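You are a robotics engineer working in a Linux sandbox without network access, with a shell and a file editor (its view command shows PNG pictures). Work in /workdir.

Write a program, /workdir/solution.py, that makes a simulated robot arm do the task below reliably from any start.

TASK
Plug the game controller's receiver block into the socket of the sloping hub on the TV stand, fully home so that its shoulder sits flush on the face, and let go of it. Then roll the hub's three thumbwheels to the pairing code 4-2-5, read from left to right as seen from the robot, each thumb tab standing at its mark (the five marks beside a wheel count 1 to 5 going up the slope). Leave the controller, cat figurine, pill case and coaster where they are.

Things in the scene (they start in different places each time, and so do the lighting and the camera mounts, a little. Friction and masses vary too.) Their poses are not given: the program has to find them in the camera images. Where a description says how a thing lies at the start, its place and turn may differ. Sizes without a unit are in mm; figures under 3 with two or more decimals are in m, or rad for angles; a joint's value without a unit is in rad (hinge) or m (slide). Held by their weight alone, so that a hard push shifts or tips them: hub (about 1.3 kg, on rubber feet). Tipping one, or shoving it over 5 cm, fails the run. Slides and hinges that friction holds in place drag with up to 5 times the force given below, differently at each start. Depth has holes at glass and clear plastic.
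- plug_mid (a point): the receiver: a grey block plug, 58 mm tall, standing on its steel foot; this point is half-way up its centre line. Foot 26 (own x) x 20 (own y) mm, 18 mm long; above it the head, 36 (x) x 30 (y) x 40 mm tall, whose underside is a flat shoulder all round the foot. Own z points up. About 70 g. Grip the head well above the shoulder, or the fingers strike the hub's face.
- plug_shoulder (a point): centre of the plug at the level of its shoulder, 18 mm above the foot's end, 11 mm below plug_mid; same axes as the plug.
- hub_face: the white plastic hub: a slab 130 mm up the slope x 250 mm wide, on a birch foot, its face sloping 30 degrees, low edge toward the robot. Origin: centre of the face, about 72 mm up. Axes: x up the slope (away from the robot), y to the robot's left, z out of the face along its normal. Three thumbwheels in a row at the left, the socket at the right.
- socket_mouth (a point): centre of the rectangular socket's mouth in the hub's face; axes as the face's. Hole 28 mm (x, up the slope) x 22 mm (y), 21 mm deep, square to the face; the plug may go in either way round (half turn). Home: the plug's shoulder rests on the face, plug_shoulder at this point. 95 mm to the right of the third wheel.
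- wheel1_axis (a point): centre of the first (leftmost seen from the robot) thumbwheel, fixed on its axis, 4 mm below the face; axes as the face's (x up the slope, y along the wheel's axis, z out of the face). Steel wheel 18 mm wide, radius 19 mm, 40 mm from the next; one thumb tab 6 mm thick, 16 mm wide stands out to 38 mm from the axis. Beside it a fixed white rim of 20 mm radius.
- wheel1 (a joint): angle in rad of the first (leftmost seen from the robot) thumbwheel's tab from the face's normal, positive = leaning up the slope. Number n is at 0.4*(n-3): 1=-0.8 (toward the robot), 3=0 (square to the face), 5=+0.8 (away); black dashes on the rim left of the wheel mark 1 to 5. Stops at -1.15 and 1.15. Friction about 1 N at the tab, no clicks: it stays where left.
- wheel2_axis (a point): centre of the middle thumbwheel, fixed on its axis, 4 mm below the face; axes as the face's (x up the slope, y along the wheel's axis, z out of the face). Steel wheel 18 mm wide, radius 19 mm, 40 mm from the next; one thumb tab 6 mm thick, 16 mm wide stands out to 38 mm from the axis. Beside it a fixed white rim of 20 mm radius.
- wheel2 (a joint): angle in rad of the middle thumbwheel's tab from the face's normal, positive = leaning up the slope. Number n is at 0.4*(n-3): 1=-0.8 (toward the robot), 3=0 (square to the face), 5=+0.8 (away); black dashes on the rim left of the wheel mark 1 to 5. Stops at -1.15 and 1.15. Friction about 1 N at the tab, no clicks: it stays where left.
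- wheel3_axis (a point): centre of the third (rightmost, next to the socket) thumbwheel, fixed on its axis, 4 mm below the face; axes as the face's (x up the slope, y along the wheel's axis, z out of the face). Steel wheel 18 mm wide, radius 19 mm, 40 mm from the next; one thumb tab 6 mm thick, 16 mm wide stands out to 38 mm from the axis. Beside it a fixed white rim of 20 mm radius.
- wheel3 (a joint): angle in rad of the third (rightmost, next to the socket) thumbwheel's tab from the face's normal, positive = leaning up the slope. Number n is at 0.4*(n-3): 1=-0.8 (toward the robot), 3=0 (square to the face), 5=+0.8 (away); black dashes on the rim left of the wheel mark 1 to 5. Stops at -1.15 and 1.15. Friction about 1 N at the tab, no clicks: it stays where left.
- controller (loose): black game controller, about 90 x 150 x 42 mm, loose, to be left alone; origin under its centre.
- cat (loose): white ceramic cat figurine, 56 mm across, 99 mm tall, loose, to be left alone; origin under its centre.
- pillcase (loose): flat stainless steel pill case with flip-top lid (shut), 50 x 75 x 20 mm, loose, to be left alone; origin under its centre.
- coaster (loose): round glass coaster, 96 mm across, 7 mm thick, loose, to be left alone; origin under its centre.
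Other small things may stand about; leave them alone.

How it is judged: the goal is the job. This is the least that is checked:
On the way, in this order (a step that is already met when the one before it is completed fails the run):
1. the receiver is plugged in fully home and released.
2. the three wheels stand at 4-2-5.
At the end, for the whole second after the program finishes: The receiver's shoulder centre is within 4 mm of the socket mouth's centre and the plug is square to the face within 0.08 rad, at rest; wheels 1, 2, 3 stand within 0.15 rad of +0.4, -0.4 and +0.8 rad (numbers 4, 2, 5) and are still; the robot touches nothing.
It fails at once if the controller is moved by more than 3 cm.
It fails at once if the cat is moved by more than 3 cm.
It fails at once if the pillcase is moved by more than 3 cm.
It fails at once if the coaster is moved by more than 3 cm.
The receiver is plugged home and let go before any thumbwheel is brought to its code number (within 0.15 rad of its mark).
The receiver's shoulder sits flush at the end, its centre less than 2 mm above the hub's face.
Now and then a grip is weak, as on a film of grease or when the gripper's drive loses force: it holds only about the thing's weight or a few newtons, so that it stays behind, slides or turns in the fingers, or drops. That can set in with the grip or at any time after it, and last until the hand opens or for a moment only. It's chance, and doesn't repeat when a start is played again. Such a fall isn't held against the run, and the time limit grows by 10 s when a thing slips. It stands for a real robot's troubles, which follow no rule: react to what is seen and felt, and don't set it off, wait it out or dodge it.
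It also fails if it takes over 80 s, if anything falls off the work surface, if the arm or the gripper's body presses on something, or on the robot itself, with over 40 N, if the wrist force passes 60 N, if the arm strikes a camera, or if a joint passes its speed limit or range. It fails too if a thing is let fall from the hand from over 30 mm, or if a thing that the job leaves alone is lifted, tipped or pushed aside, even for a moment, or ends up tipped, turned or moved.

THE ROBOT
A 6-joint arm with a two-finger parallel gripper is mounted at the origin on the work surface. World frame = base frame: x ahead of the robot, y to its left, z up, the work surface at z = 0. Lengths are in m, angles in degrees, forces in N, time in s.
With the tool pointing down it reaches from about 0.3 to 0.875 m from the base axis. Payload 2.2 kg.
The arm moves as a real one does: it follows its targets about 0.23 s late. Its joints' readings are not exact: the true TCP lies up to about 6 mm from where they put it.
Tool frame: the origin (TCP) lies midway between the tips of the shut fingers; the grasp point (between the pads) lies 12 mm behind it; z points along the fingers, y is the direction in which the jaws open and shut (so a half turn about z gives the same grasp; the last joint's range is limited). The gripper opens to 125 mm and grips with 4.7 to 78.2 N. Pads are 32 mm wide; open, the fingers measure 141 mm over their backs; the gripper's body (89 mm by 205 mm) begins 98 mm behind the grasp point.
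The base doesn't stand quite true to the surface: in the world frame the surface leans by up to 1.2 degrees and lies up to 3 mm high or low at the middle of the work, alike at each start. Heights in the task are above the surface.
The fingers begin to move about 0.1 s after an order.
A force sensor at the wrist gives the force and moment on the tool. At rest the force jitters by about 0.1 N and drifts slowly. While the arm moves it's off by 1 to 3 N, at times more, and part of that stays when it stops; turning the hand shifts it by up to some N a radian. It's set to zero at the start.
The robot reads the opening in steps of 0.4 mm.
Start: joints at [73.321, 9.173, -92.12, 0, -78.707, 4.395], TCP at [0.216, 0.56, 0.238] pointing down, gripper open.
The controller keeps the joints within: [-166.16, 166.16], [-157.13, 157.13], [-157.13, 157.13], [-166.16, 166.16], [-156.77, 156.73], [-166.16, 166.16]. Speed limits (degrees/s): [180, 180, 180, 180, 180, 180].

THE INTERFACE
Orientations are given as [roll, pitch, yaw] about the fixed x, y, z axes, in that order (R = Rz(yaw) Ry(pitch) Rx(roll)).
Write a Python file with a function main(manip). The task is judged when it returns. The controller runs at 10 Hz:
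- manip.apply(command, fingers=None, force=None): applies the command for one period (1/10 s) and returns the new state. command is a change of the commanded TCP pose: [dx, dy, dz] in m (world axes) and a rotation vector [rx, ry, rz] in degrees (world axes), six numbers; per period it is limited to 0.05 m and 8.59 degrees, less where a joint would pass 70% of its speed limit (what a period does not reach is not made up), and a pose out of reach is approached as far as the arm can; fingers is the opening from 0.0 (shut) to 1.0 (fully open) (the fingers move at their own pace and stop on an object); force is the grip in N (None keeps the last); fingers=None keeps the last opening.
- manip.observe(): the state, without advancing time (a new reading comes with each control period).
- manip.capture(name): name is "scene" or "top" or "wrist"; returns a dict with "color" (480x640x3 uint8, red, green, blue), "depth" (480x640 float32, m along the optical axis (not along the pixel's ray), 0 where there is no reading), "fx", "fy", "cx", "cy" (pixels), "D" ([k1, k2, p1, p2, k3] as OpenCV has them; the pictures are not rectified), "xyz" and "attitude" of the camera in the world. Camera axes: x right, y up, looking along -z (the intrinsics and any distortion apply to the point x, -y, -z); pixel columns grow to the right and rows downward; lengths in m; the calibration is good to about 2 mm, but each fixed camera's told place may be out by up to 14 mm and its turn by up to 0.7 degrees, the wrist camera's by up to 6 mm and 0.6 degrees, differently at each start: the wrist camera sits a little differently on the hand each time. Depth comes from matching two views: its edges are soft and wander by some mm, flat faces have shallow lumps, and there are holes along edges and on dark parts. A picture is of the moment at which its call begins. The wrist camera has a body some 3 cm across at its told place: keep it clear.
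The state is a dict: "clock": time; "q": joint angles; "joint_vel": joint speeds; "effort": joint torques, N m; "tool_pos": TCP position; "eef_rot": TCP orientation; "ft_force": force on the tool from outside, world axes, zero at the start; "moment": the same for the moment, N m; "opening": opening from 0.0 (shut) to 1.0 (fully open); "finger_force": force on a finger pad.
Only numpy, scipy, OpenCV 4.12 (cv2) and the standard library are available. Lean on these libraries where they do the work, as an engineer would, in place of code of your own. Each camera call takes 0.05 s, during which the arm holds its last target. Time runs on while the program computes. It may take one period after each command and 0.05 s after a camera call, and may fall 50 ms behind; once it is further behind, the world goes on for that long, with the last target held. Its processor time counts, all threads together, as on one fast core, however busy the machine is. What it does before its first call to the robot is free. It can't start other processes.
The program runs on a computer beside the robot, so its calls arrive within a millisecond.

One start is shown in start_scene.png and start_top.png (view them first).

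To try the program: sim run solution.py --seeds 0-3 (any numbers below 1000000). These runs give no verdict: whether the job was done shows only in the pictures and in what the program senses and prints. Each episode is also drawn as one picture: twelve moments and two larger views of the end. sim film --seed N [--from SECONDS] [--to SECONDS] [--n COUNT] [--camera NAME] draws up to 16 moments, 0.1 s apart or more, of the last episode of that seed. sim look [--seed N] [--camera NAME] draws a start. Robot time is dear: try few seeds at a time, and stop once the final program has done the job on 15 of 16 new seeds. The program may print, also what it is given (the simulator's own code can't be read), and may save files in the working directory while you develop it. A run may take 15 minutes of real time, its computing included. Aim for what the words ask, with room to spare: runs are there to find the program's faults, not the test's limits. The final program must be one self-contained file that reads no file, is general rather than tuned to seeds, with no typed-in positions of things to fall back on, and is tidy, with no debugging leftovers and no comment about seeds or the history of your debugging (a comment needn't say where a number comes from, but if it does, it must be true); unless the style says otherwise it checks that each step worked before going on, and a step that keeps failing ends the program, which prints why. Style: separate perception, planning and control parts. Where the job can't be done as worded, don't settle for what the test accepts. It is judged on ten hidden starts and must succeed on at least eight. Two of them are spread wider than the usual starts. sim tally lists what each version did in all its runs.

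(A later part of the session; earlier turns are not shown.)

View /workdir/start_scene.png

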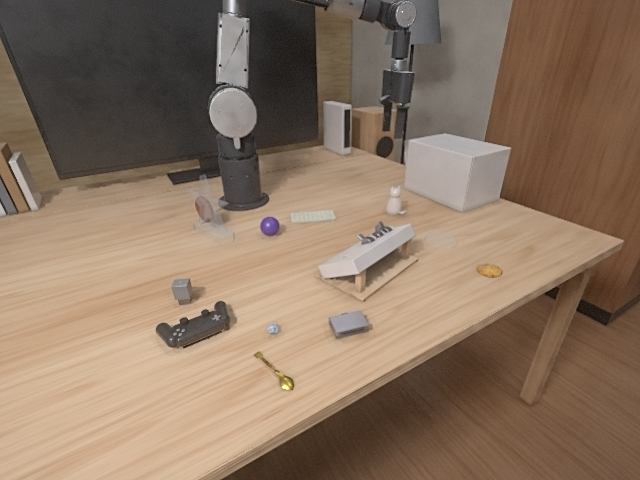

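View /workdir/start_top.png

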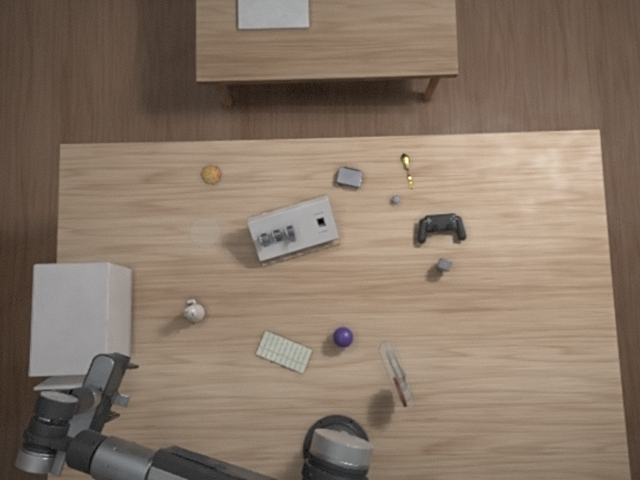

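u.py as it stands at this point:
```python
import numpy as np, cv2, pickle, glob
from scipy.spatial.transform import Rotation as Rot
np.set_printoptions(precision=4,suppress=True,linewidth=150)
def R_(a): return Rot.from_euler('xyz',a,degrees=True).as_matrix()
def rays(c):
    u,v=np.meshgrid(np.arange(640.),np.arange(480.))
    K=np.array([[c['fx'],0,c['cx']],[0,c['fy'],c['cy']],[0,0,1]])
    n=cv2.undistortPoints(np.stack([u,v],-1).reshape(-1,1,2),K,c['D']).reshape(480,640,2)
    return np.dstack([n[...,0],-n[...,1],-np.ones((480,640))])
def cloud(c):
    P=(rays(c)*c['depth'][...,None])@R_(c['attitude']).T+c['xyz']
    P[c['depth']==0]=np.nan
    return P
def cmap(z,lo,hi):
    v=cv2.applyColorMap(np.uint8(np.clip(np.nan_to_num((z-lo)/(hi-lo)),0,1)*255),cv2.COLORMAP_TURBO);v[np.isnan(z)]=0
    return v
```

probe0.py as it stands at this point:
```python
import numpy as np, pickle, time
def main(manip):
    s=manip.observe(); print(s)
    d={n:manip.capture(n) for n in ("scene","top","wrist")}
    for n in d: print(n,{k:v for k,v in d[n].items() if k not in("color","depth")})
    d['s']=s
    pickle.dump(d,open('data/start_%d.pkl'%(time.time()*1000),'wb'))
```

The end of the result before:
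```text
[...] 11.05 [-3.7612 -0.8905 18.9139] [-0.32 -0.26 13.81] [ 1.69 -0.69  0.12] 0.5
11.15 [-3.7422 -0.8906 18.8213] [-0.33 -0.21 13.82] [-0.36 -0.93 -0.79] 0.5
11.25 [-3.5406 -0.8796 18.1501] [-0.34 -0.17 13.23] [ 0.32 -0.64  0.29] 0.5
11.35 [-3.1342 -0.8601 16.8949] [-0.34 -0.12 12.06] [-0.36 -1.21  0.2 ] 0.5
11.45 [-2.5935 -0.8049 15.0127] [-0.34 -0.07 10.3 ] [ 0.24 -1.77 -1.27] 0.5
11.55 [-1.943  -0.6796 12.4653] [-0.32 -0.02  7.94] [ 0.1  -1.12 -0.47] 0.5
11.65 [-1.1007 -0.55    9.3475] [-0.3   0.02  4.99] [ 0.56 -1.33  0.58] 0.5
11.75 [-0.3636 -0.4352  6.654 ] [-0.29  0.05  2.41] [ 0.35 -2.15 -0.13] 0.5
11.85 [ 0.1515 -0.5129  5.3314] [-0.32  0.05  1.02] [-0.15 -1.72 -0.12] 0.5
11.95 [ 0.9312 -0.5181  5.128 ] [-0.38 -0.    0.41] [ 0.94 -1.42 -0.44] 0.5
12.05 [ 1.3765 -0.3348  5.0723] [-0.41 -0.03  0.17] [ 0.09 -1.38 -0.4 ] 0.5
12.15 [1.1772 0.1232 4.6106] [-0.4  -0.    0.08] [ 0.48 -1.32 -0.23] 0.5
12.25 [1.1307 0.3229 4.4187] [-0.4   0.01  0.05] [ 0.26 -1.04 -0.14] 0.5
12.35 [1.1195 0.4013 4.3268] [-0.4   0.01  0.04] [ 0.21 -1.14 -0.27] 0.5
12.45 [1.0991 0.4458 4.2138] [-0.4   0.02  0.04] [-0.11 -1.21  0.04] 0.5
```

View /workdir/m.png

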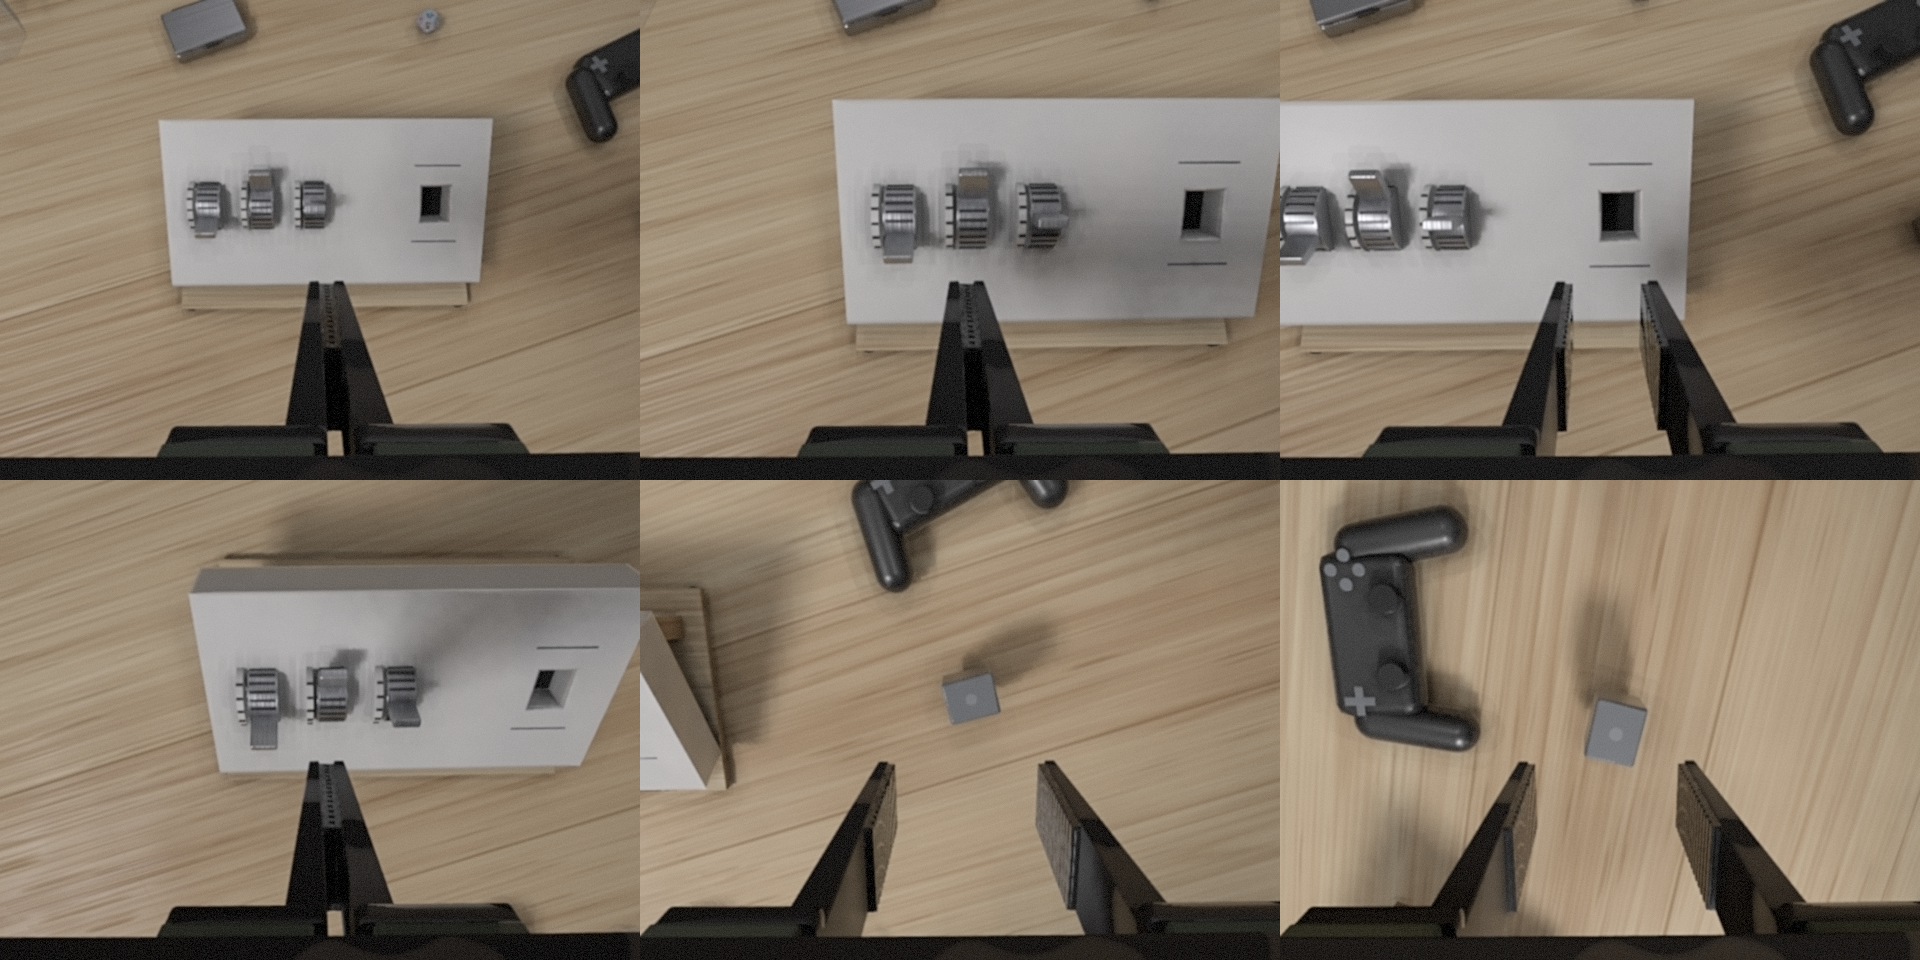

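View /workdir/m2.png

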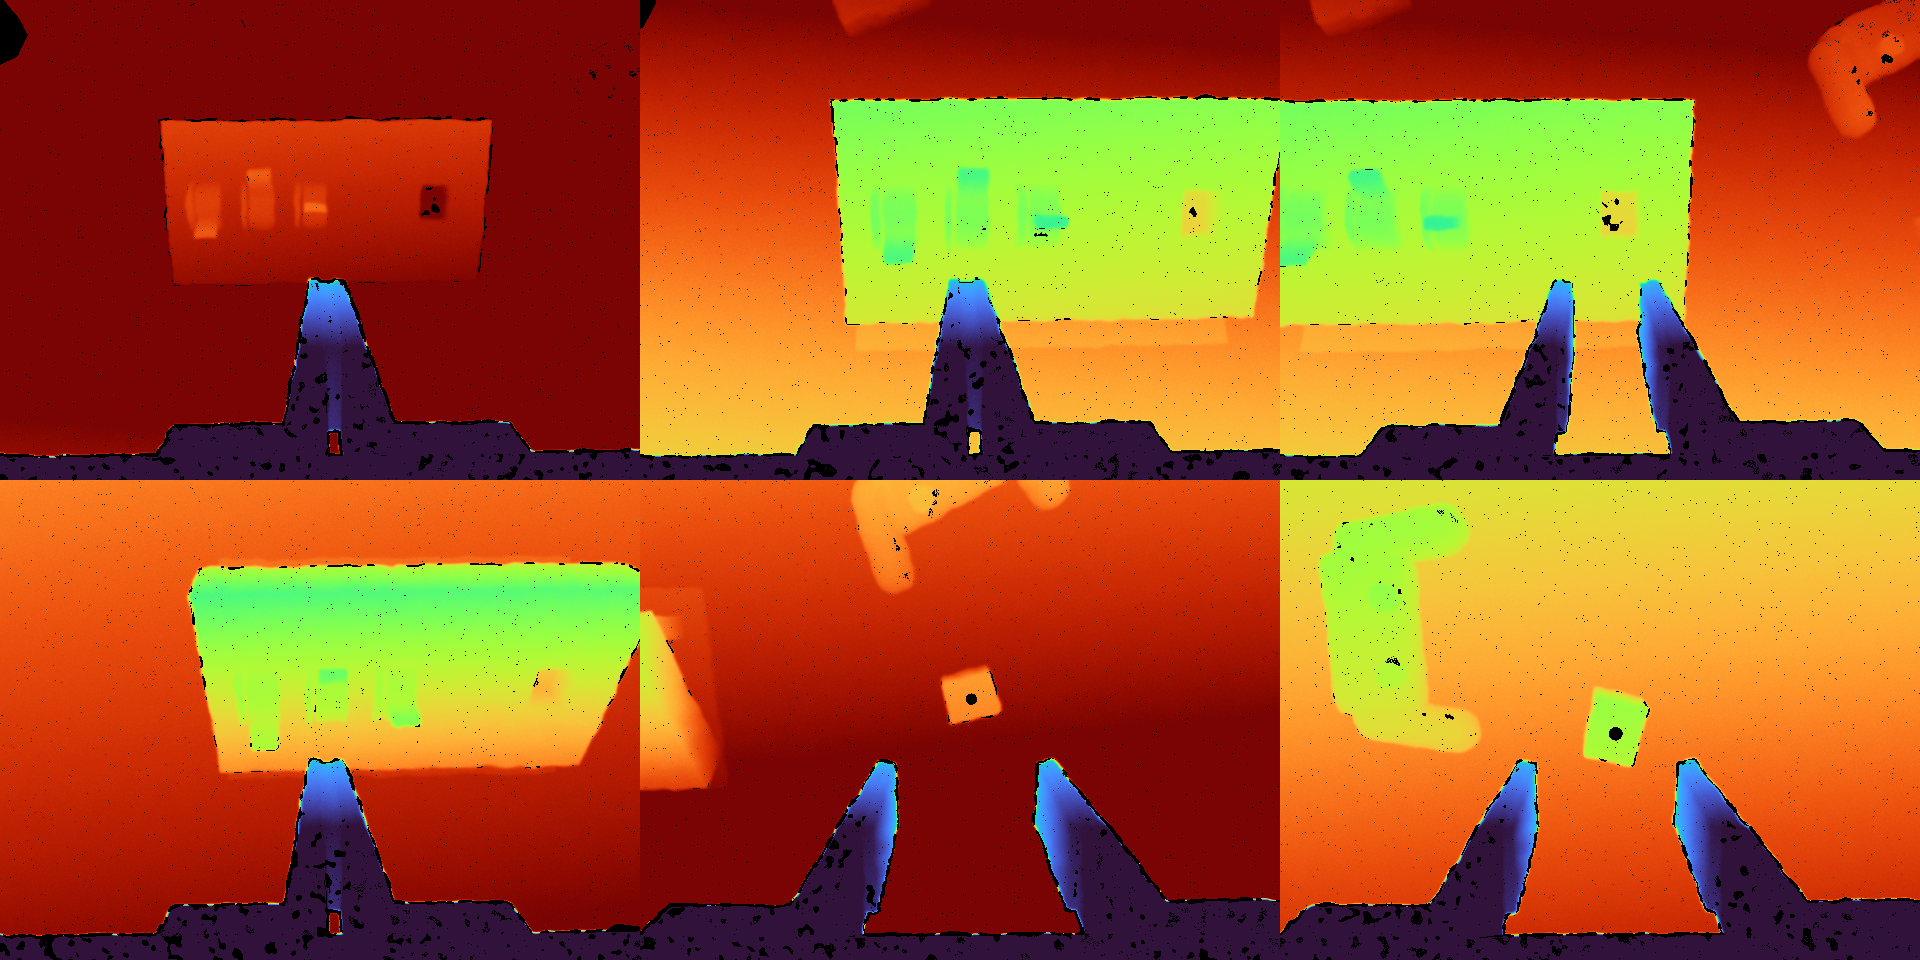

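```bash
cd /workdir; cat > fitk.py <<'E'
from u import *
from scipy.optimize import least_squares
import itertools
caps,log=pickle.load(open('data/p1.pkl','rb'))
Q=np.radians([s['q'] for _,_,s in log]);P=np.array([s['tool_pos'] for _,_,s in log]);RR=np.array([R_(s['eef_rot']) for _,_,s in log])
best=[]
for sg in itertools.product([1,-1],repeat=5):
    ax=np.array([[0,0,1],[0,sg[0],0],[0,sg[1],0],[0,0,sg[2]],[0,sg[3],0],[0,0,sg[4]]])
    Rs=[np.tile(np.eye(3),(len(Q),1,1))]
    for i in range(6): Rs.append(Rs[-1]@Rot.from_rotvec(Q[:,i:i+1]*ax[i]).as_matrix())
    E=Rot.from_matrix(Rs[-1].transpose(0,2,1)@RR); m=E.mean()
    best.append(((E*m.inv()).magnitude().mean(),sg,m.as_matrix(),Rs))
best.sort(key=lambda a:a[0]);print(best[0][:3],best[1][:2])
Rs=best[0][3]
cols=[(0,2),(1,0),(1,1),(2,0),(2,2),(3,0),(3,2),(4,0),(4,1),(5,0),(5,2),(6,0),(6,1)]
A=np.stack([Rs[i][:,:,k].ravel() for i,k in cols],1)
x=np.linalg.lstsq(A,P.ravel(),rcond=None)[0];print(dict(zip(cols,x.round(5))),np.abs(A@x-P.ravel()).max())
E
python3 fitk.py; python3 -c "
from u import *
caps,log=pickle.load(open('data/p1.pkl','rb'))
ims=[]
for k in ('wheels','plug','start'):
    s,w=caps[k];T=(cloud(w)-s['tool_pos'])@R_(s['eef_rot']);T=T[(T[...,2]<.02)&(np.abs(T[...,1])<.11)]
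    for a in (0,1):
        im=np.full((700,600,3),255,np.uint8)
        for g in range(-100,101,10): cv2.line(im,(300+g*5,0),(300+g*5,700),(200,200,200) if g else (0,0,255));cv2.line(im,(0,600+g*5),(600,600+g*5),(200,200,200) if g else (0,0,255))
        u=(T[:,a]*5000+300).astype(int);v=(T[:,2]*5000+600).astype(int);ok=(u>=0)&(u<600)&(v>=0)&(v<700);im[v[ok],u[ok]]=0;ims.append(im)
cv2.imwrite('m.png',np.hstack(ims[:4]))
z=lambda k,x,y,w,h,f:cv2.resize(caps[k][1]['color'][y:y+h,x:x+w,::-1],None,fx=f,fy=f,interpolation=cv2.INTER_CUBIC)
g=lambda i:np.uint8(255*(i/255)**.5)
cv2.imwrite('m2.png',np.hstack([z('socket',270,140,150,220,4),g(z('wheels',270,260,130,220,4)),g(z('start',90,260,130,220,4))]))
"
```

View /workdir/m.png

View /workdir/m2.png

```text
(np.float64(4.678706843665011e-16), (1, -1, 1, -1, 1), array([[-1., -0., -0.],
       [ 0., -1., -0.],
       [-0., -0.,  1.]])) (np.float64(0.3224009657792975), (-1, 1, -1, -1, -1))
{(0, 2): np.float64(0.33956), (1, 0): np.float64(-0.0), (1, 1): np.float64(0.01586), (2, 0): np.float64(-0.0), (2, 2): np.float64(0.40413), (3, 0): np.float64(-0.0), (3, 2): np.float64(0.54437), (4, 0): np.float64(0.0), (4, 1): np.float64(-0.06181), (5, 0): np.float64(-0.0), (5, 2): np.float64(0.39343), (6, 0): np.float64(-0.0), (6, 1): np.float64(-0.0)} 1.4432899320127035e-15
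```

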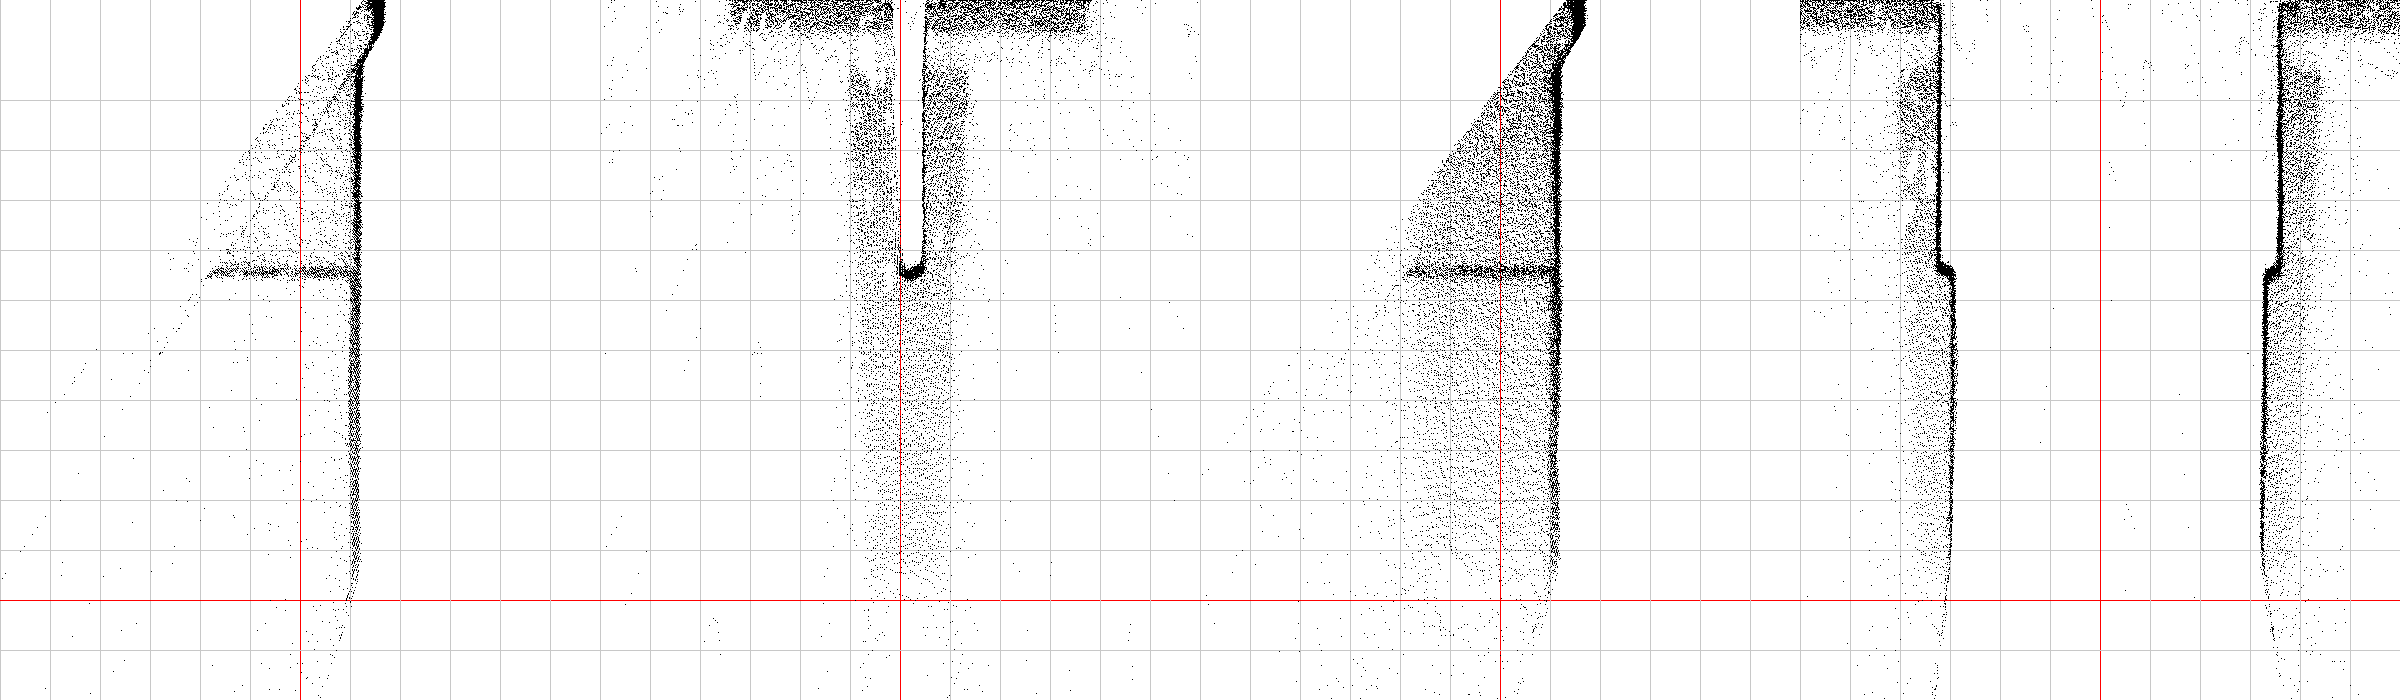

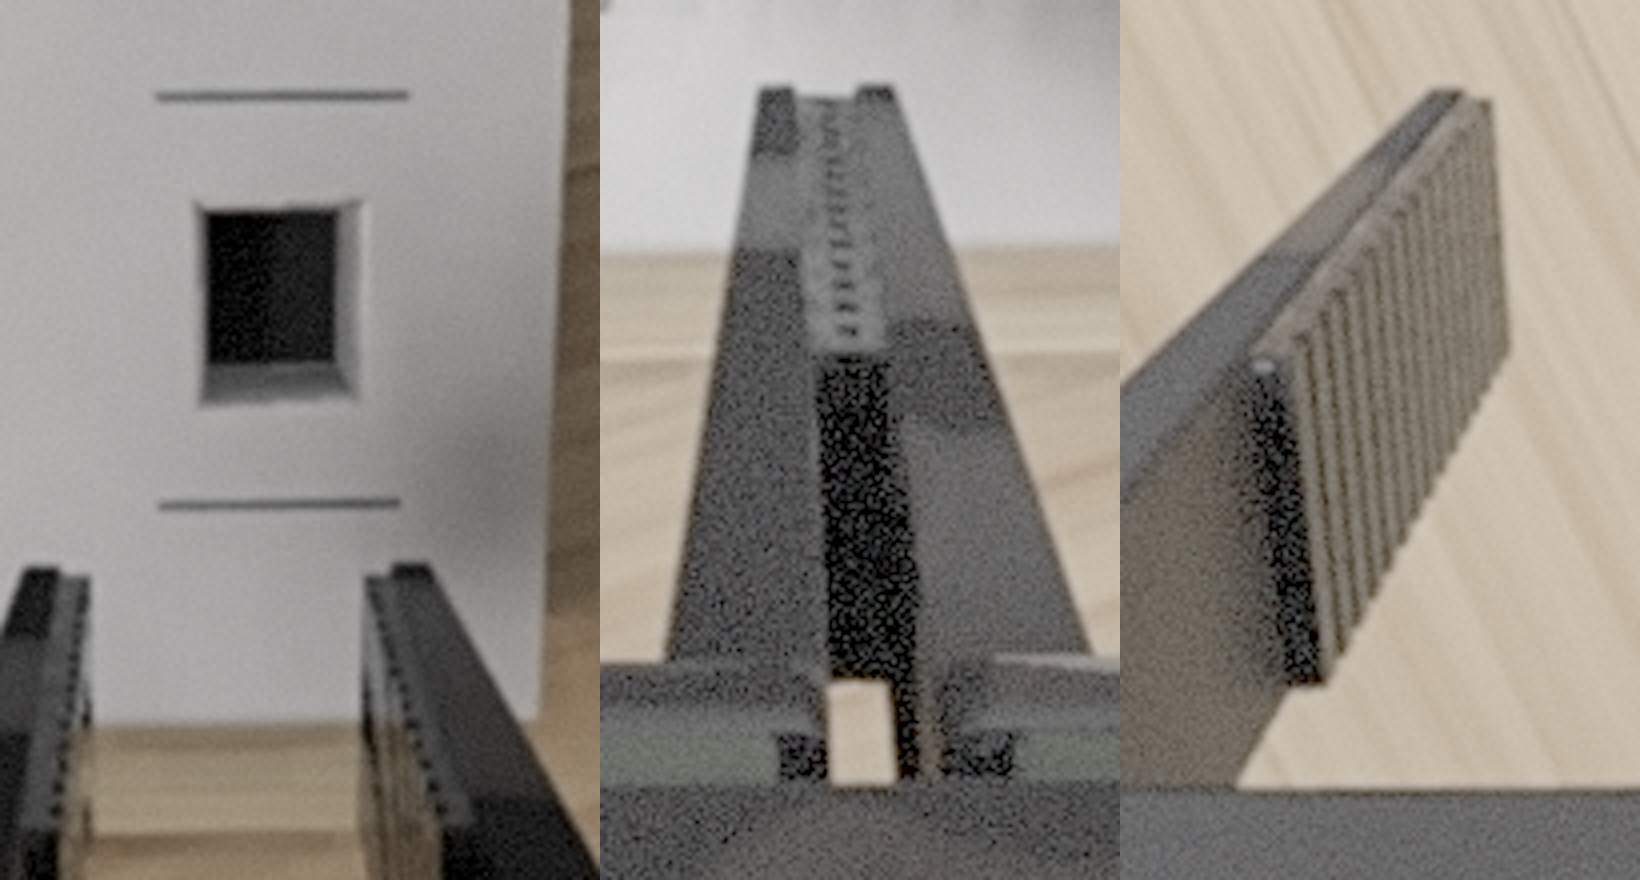

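```bash
cd /workdir; rm data/start_*; cat > probe0.py <<'E'
import numpy as np, pickle, glob
def main(manip):
    d={'s0':manip.observe()}
    d.update({n:manip.capture(n) for n in ("wrist","scene","top")})
    d['top2']=manip.capture('top')
    for i in range(8): s=manip.apply(np.zeros(6),0.0,20)
    d['s']=s; d['shut']=manip.capture('wrist')
    print(d['s0']['tool_pos'],s['tool_pos'].round(4),s['eef_rot'].round(2))
    pickle.dump(d,open('data/start_%.4f.pkl'%d['top']['xyz'][0],'wb'))
E
sim run probe0.py --seeds 0-7 | grep '\['; ls data
cat > kin.py <<'E'
from u import *
AX=np.array([[0,0,1],[0,1,0],[0,-1,0],[0,0,1],[0,-1,0],[0,0,1]],float)
L=np.array([[0,0,.33956],[0,.01586,.40413],[0,0,.54437],[0,-.06181,0],[0,0,.39343],[0,0,0]])
def fk(q):
    R=np.eye(3);p=np.zeros(3);J=[]
    for a,l,t in zip(AX,L,q):
        J.append((p.copy(),R@a));R=R@cv2.Rodrigues(a*t)[0];p=p+R@l
    return p,R@np.diag([-1,-1,1]),np.array([np.r_[np.cross(a,p-o),a] for o,a in J]).T
def ik(p,R,q):
    for i in range(50):
        a,b,J=fk(q);e=np.r_[p-a,cv2.Rodrigues(R@b.T)[0].ravel()];q=q+np.linalg.solve(J.T@J+1e-4*np.eye(6),J.T@e)
    return q
if __name__=='__main__':
  q0=np.radians([0,-10,-130,0,-50,0])
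  for x in (.42,.46,.5,.55,.65):
    for yaw in(-30,0,30):
      H=R_([0,-30,yaw]);Rt=H@np.diag([1,-1,-1.])
      print(x,yaw,[np.degrees(ik(np.array([x,0,.072])+H@o,Rt,q0))[[1,2,3,4]].round() for o in ([0,-.085,.012],[-.03,-.085,.06],[-.045,.09,.015],[-.04,.05,.07])])
E
python3 kin.py
```

```text
    [0.21471984 0.55942708 0.23441775] [0.2148 0.5594 0.2345] [-179.9     0.38   68.89]
    [0.2147185  0.5594252  0.23441349] [0.2148 0.5594 0.2345] [-179.9     0.38   68.89]
    [0.21471462 0.55942616 0.23441443] [0.2148 0.5594 0.2345] [-179.9     0.38   68.89]
    [0.21471712 0.55942697 0.23441296] [0.2148 0.5595 0.2345] [-179.9     0.38   68.89]
    [0.21471625 0.55942678 0.23441374] [0.2148 0.5595 0.2345] [-179.9     0.38   68.89]
    [0.21471889 0.55942633 0.23441593] [0.2148 0.5594 0.2345] [-179.9     0.38   68.89]
    [0.21471975 0.55942318 0.234416  ] [0.2148 0.5594 0.2345] [-179.9     0.38   68.89]
    [0.21472136 0.55942429 0.23441329] [0.2148 0.5594 0.2345] [-179.9     0.38   68.89]
p1.pkl
start_0.3150.pkl
start_0.3200.pkl
start_0.3227.pkl
start_0.3342.pkl
start_0.3382.pkl
start_0.3476.pkl
start_0.3503.pkl
start_0.3577.pkl
0.42 -30 [array([ -52., -163.,  -28.,  -52.]), array([ -71., -166.,  -28.,  -72.]), array([ -17., -147.,  -40.,  -48.]), array([ -33., -151.,  -34.,  -60.])]
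0.42 0 [array([ -42., -155.,    8.,  -38.]), array([ -62., -159.,    8.,  -53.]), array([ -52., -165.,  -26.,  -46.]), array([ -74., -166.,  -18.,  -64.])]
0.42 30 [array([ -17., -137.,   34.,  -47.]), array([ -24., -139.,   33.,  -55.]), array([ -67., -165.,   18.,  -57.]), array([ -62., -157.,   23.,  -65.])]
0.46 -30 [array([ -39., -157.,  -31.,  -44.]), array([ -54., -161.,  -29.,  -59.]), array([ -11., -143.,  -42.,  -45.]), array([ -26., -147.,  -36.,  -54.])]
0.46 0 [array([ -31., -149.,    8.,  -33.]), array([ -48., -154.,    8.,  -45.]), array([ -38., -159.,  -27.,  -36.]), array([ -57., -160.,  -17.,  -51.])]
0.46 30 [array([ -11., -132.,   34.,  -45.]), array([ -18., -135.,   33.,  -52.]), array([ -48., -158.,   21.,  -45.]), array([ -49., -152.,   24.,  -56.])]
0.5 -30 [array([ -28., -152.,  -33.,  -38.]), array([ -42., -156.,  -30.,  -50.]), array([  -6., -138.,  -43.,  -42.]), array([ -19., -143.,  -37.,  -50.])]
0.5 0 [array([ -23., -144.,    8.,  -29.]), array([ -37., -149.,    7.,  -38.]), array([ -28., -154.,  -27.,  -30.]), array([ -44., -155.,  -17.,  -42.])]
0.5 30 [array([  -5., -127.,   34.,  -43.]), array([ -12., -130.,   33.,  -49.]), array([ -34., -151.,   24.,  -39.]), array([ -38., -147.,   26.,  -50.])]
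0.55 -30 [array([ -18., -145.,  -35.,  -34.]), array([ -29., -149.,  -32.,  -44.]), array([   1., -132.,  -43.,  -40.]), array([ -12., -137.,  -38.,  -46.])]
0.55 0 [array([ -13., -137.,    7.,  -26.]), array([ -26., -143.,    7.,  -33.]), array([ -18., -147.,  -27.,  -26.]), array([ -31., -148.,  -16.,  -35.])]
0.55 30 [array([   1., -121.,   34.,  -42.]), array([  -5., -124.,   33.,  -47.]), array([ -22., -144.,   27.,  -35.]), array([ -26., -141.,   27.,  -45.])]
0.65 -30 [array([  -1., -131.,  -37.,  -31.]), array([ -10., -136.,  -35.,  -37.]), array([  13., -119.,  -42.,  -38.]), array([   2., -124.,  -38.,  -42.])]
0.65 0 [array([   2., -124.,    6.,  -25.]), array([  -8., -130.,    6.,  -29.]), array([  -2., -133.,  -25.,  -22.]), array([ -12., -134.,  -15.,  -29.])]
0.65 30 [array([  14., -107.,   32.,  -41.]), array([   7., -111.,   32.,  -45.]), array([  -5., -130.,   29.,  -32.]), array([  -9., -127.,   28.,  -40.])]
```

```bash
cd /workdir; cat > g.py <<'E'
from u import *
import kin
print(kin.fk(np.radians([73.321, 9.173, -92.12, 0, -78.707, 4.395]))[0])
def plane(P):
    k=np.ones(len(P),bool)
    for t in (.01,.005,.003,.002,.0015,.0015):
        c=P[k].mean(0);n=np.linalg.svd(P[k]-c,full_matrices=False)[2][2];k=abs((P-c)@n)<t
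    return c,n*np.sign(n[2]),((P[k]-c)@n).std()
caps,log=pickle.load(open('data/p1.pkl','rb'))
H=R_([0,-30,-17.5]);c0=np.array([.568,-.035,.072]);ims=[]
for k in ('hubfar','wheels','socket','wheels_v'):
    s,w=caps[k];P=cloud(w);L=(P-c0)@H
    m=(abs(L[...,0])<.07)&(abs(L[...,1])<.13)&(abs(L[...,2])<.02)
    c,n,sd=plane(P[m]);tc,tn,tsd=plane(P[abs(P[...,2])<.02][::10])
    x=tn-n*(n@tn);x/=np.linalg.norm(x);F=np.c_[x,np.cross(n,x),n]
    o=c0-n*((c0-c)@n);L=(P-o)@F
    m=cv2.morphologyEx(np.uint8(abs(L[...,2])<.002),cv2.MORPH_OPEN,np.ones((3,3)))
    _,lab,st,_=cv2.connectedComponentsWithStats(m);m=lab==1+st[1:,4].argmax()
    r=cv2.minAreaRect(np.float32(L[m][:,:2]*1000))
    print(k,'n',n,'sd',sd,'table',tn,tc,'slope',np.degrees(np.arccos(n@tn)),'yaw',np.degrees(np.arctan2(x[1],x[0])),r,o)
    X,Y=np.meshgrid(np.arange(80,-80,-.25),np.arange(150,-150,-.25),indexing='ij')
    W=o+np.stack([X,Y],-1).reshape(-1,2)/1000@F[:,:2].T
    C=(W-w['xyz'])@R_(w['attitude'])*[1,-1,-1];a=C[:,:2]/C[:,2:];a*=1+w['D'][0]*(a*a).sum(1,keepdims=True)
    uv=np.float32(a*w['fx']+[w['cx'],w['cy']]).reshape(*X.shape,2)
    im=cv2.remap(w['color'][...,::-1].copy(),uv,None,cv2.INTER_LINEAR);ims.append(im)
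    g=cv2.GaussianBlur(im.mean(2).astype('f4'),(0,0),1);bh=cv2.morphologyEx(g,cv2.MORPH_BLACKHAT,np.ones((17,1)))/g
    _,lab,st,_=cv2.connectedComponentsWithStats(np.uint8(bh>.25))
    for i,t in enumerate(st):
        if 100<t[2]<180 and t[3]<20: print('   line',X[lab==i].mean(),Y[lab==i].min(),Y[lab==i].max(),Y[lab==i].mean(),t[3]/4,bh[lab==i].max())
    for lo,hi in((-20,25),(25,65),(65,110)):
        q=L[(L[...,1]>lo/1e3)&(L[...,1]<hi/1e3)&(L[...,2]>.02)&(L[...,2]<.04)]; print('   tab',np.percentile(q[:,1],[3,97])*1000 if len(q) else 0)
cv2.imwrite('m.png',np.vstack([np.hstack(ims[:2]),np.hstack(ims[2:])]))
for f in sorted(glob.glob('data/start*')):
    d=pickle.load(open(f,'rb'));out=[]
    for k,sk in(('wrist','s0'),('shut','s')):
        s=d[sk];T=((cloud(d[k])-s['tool_pos'])@R_(s['eef_rot'])).reshape(-1,3)*1000;T=T[(T[:,2]<10)&(abs(T[:,0])<25)&(T[:,2]>-100)]
        x,y,z=T.T
        if k=='wrist':
            m=(z>-55)&(z<-15)&(abs(x)<8);a,b=np.median(y[m&(y>50)&(y<75)]),np.median(y[m&(y<-50)&(y>-75)]);ty=(a+b)/2;out+=[a-b,ty];h=(a-b)/2
        else: h=0
        u=abs(y-ty)-h
        tx=np.median(x[(z>-55)&(z<-15)&(u>3.5)&(u<6.5)&(x>5)]);m=(u>(1 if h else -1))&(u<2.2)&(z>-75)&(z<-55)&(x<tx-5)&(x>tx-25)
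        out+=[tx,np.median(z[m]),m.sum()]
        g=d[k]['color'].mean(2);r=rays(d[k])@R_(d[k]['attitude']).T@R_(s['eef_rot']);o=(d[k]['xyz']-s['tool_pos'])@R_(s['eef_rot'])*1000
        I=o+r*((tx-o[0])/r[...,:1]);u=abs(I[...,1]-ty)-h;m=(u>4)&(u<6.5)&(abs(I[...,2])<15)
        zz=I[...,2][m];gg=g[m];th=(np.median(gg[zz<-8])+np.median(gg[zz>8]))/2
        out+=[np.sort(zz)[(gg<th).sum()]]
    print(np.round(out,2),o.round(1))
E
python3 g.py
```

View /workdir/m.png

```text
[0.2157 0.5599 0.2385]
hubfar n [-0.4899  0.1313  0.8618] sd 0.0006849985135759173 table [-0.0118 -0.0137  0.9998] [ 0.5818 -0.0337 -0.0038] slope 30.03814443422848 yaw -17.163100976262673 ((-11.063301086425781, -4.798805236816406), (128.16310119628906, 250.1934356689453), 0.17942196130752563) [ 0.5669 -0.0347  0.0739]
   line 19.17141812865497 -107.5 -73.0 -91.18640350877193 1.5 0.4404004
   line -40.95964285714286 -107.5 -73.25 -90.43285714285715 1.75 0.42529163
   tab [-11.7403  12.8461]
   tab [30.0024 60.4283]
   tab [ 72.891  102.0718]
wheels n [-0.4899  0.1306  0.8619] sd 0.0006397534138676959 table [-0.0118 -0.014   0.9998] [ 0.6244  0.0474 -0.0019] slope 30.034181600143004 yaw -17.125149473613742 ((-10.903106689453125, -5.1860504150390625), (129.1583709716797, 250.76675415039062), 0.10393908619880676) [ 0.5668 -0.0347  0.0741]
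   line 19.353802992518702 -108.0 -72.75 -90.87250623441396 1.5 0.67294466
   line -40.74422268907563 -108.0 -72.25 -90.47321428571429 2.0 0.7790816
   tab [-3.8838 13.6529]
   tab [35.5023 59.7783]
   tab [77.5478 92.6245]
socket n [-0.4889  0.1298  0.8627] sd 0.0006434071874513189 table [-0.0106 -0.0147  0.9998] [ 0.5573 -0.1613 -0.0059] slope 30.024145296681557 yaw -17.10747543462074 ((-12.368953704833984, -6.279296875), (246.1562957763672, 129.68954467773438), 89.99505615234375) [ 0.5666 -0.0346  0.0745]
   line 18.112689393939394 -107.25 -72.25 -90.04734848484848 1.5 0.56378865
   line -42.00385985748218 -107.5 -72.0 -91.0332541567696 1.75 0.6158381
   tab [-2.6577 15.213 ]
   tab [37.6198 52.3985]
   tab [77.3456 92.2278]
wheels_v n [-0.4901  0.1315  0.8617] sd 0.0006198898035398322 table [-0.0114 -0.0152  0.9998] [ 0.5617  0.058  -0.0004] slope 30.103594317618764 yaw -17.34791591432758 ((-10.404422760009766, -6.440223693847656), (251.05528259277344, 132.4304656982422), 89.97804260253906) [ 0.5658 -0.0344  0.0759]
   line 73.84585889570552 73.25 99.5 87.22724948875256 3.25 1.1430235
   line 19.6766081871345 -108.5 -73.0 -91.14707602339182 1.75 0.61009496
   line -40.52020202020202 -108.0 -73.5 -90.67893217893217 1.75 0.42949572
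   tab [-18.9004  12.3498]
   tab [37.2687 51.7558]
   tab [ 77.3078 107.6972]
[124.37  -1.46  14.41 -66.22 559.    -3.29  14.47 -65.73 661.    -3.16] [  79.1   -3.6 -204.5]
[124.57  -3.99  12.34 -65.34 484.    -2.54  12.32 -64.89 679.    -2.16] [  79.1   -3.6 -204.5]
[124.9    0.17  15.81 -60.45 806.     4.04  15.93 -59.35 670.     2.49] [  79.1   -3.6 -204.5]
[124.89   1.55  19.21 -62.87 761.     0.37  19.24 -61.71 621.     0.58] [  79.1   -3.6 -204.5]
[124.85   1.06  10.21 -63.84 590.    -0.36  10.42 -63.18 751.    -0.66] [  79.1   -3.6 -204.5]
[124.92   1.74  11.52 -66.1  495.    -3.69  11.46 -65.68 593.    -2.38] [  79.1   -3.6 -204.5]
[124.87  -0.01  14.98 -67.02 501.    -3.67  14.81 -66.71 660.    -2.82] [  79.1   -3.6 -204.5]
[124.46   1.72  14.34 -68.8  451.    -6.71  14.48 -68.44 720.    -5.99] [  79.1   -3.6 -204.5]
/workdir/g.py:26: RuntimeWarning: divide by zero encountered in divide
  g=cv2.GaussianBlur(im.mean(2).astype('f4'),(0,0),1);bh=cv2.morphologyEx(g,cv2.MORPH_BLACKHAT,np.ones((17,1)))/g
/workdir/g.py:26: RuntimeWarning: invalid value encountered in divide
  g=cv2.GaussianBlur(im.mean(2).astype('f4'),(0,0),1);bh=cv2.morphologyEx(g,cv2.MORPH_BLACKHAT,np.ones((17,1)))/g
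```

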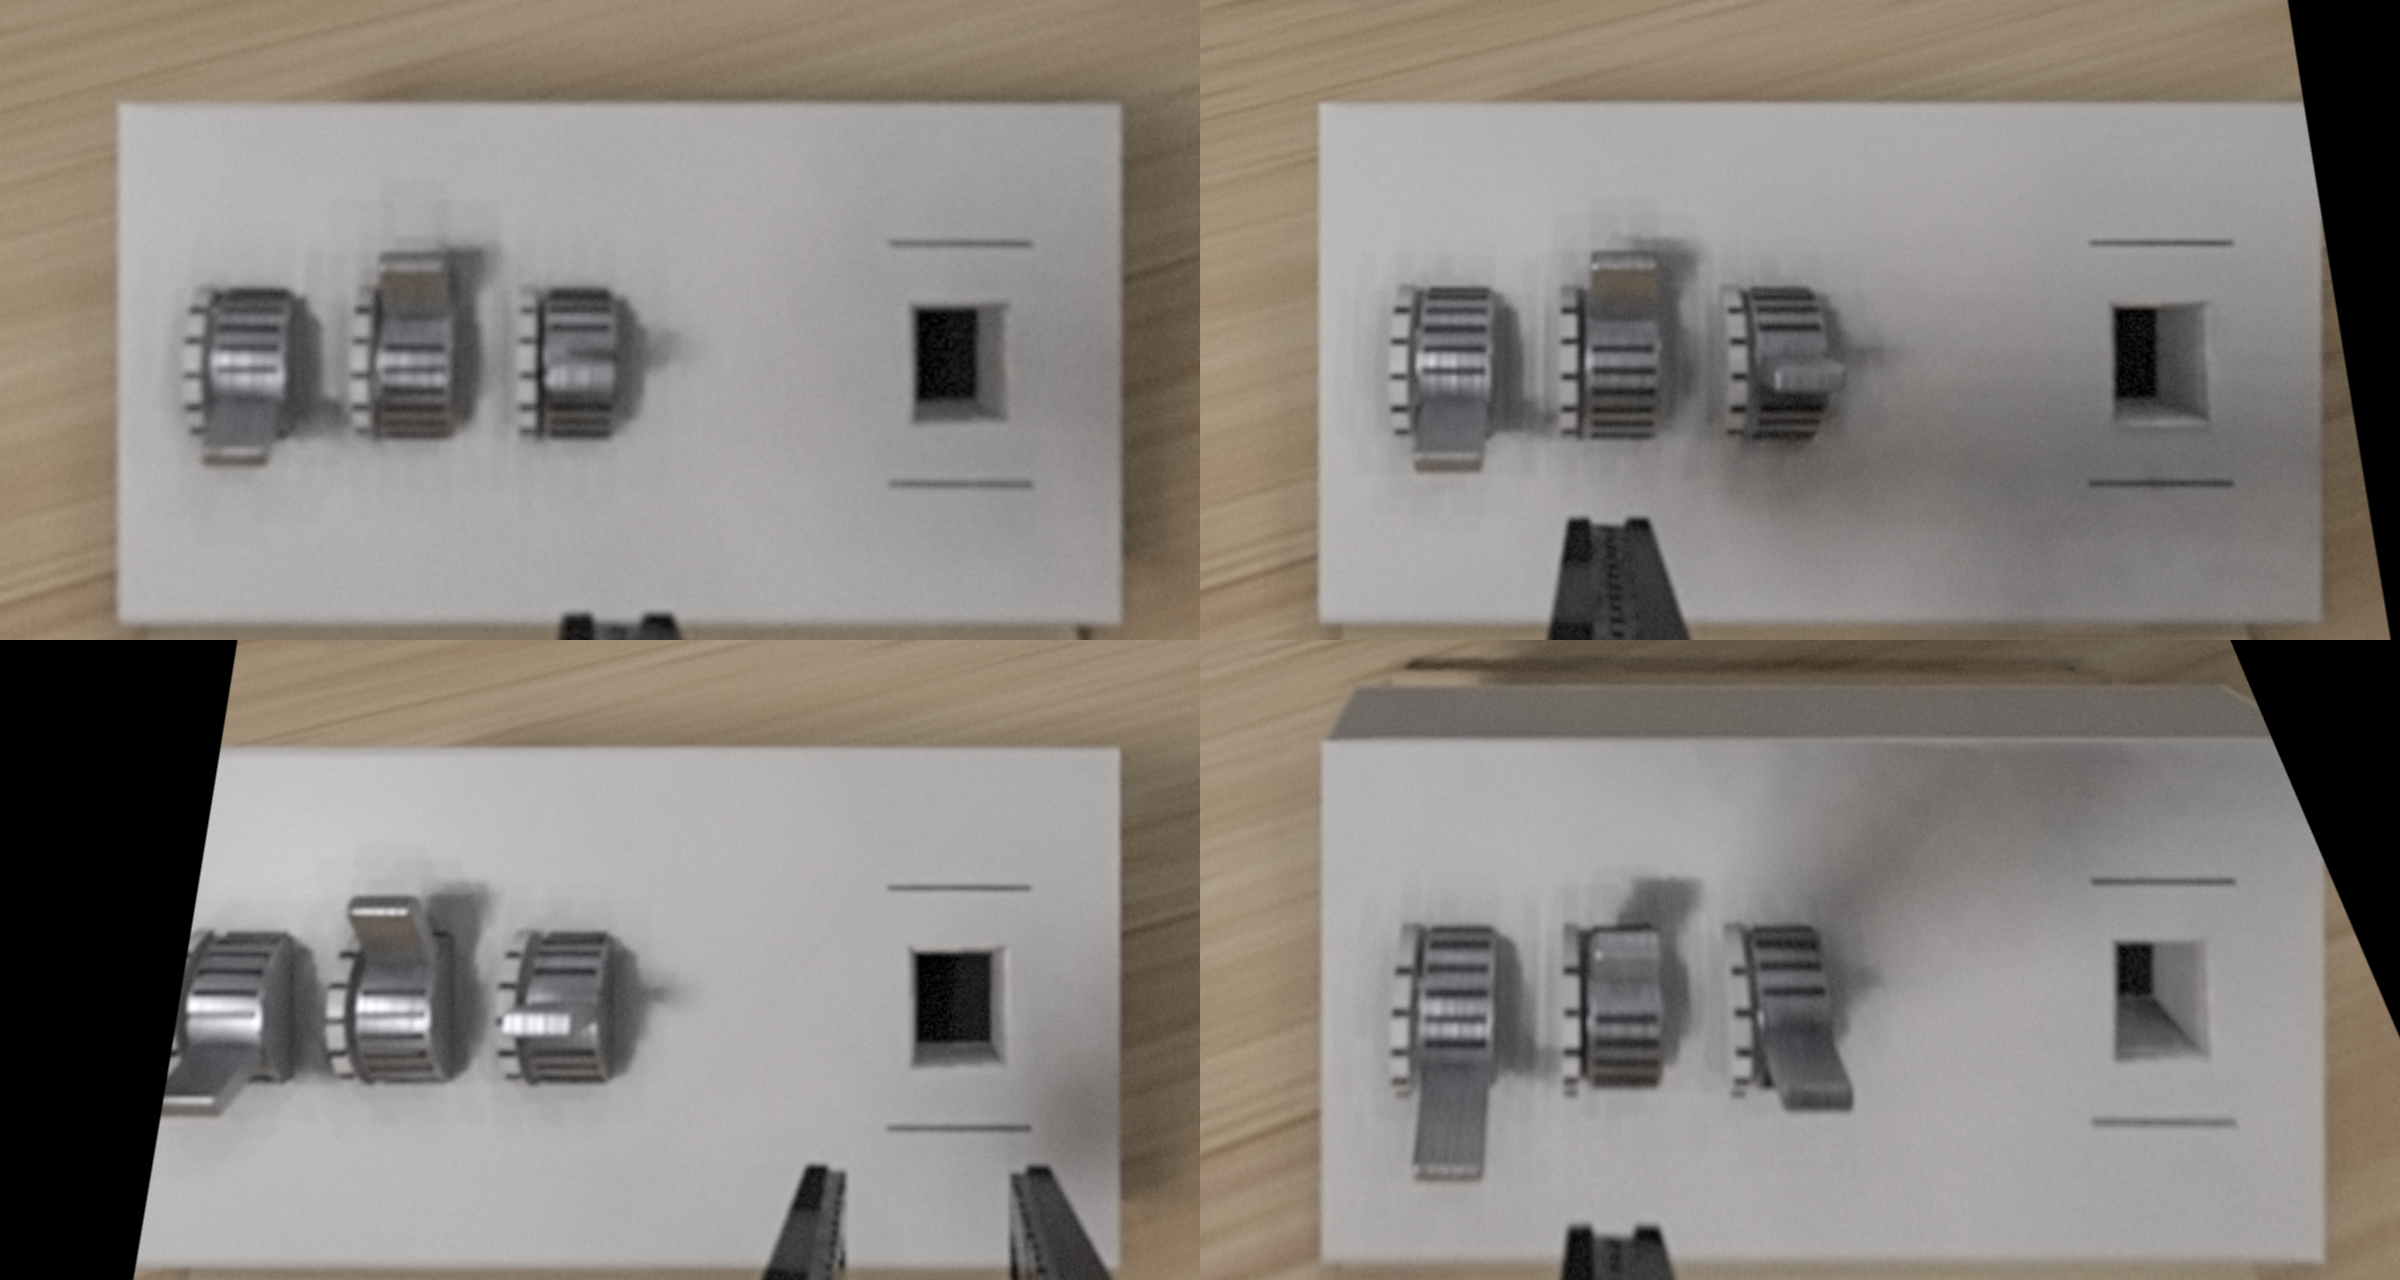

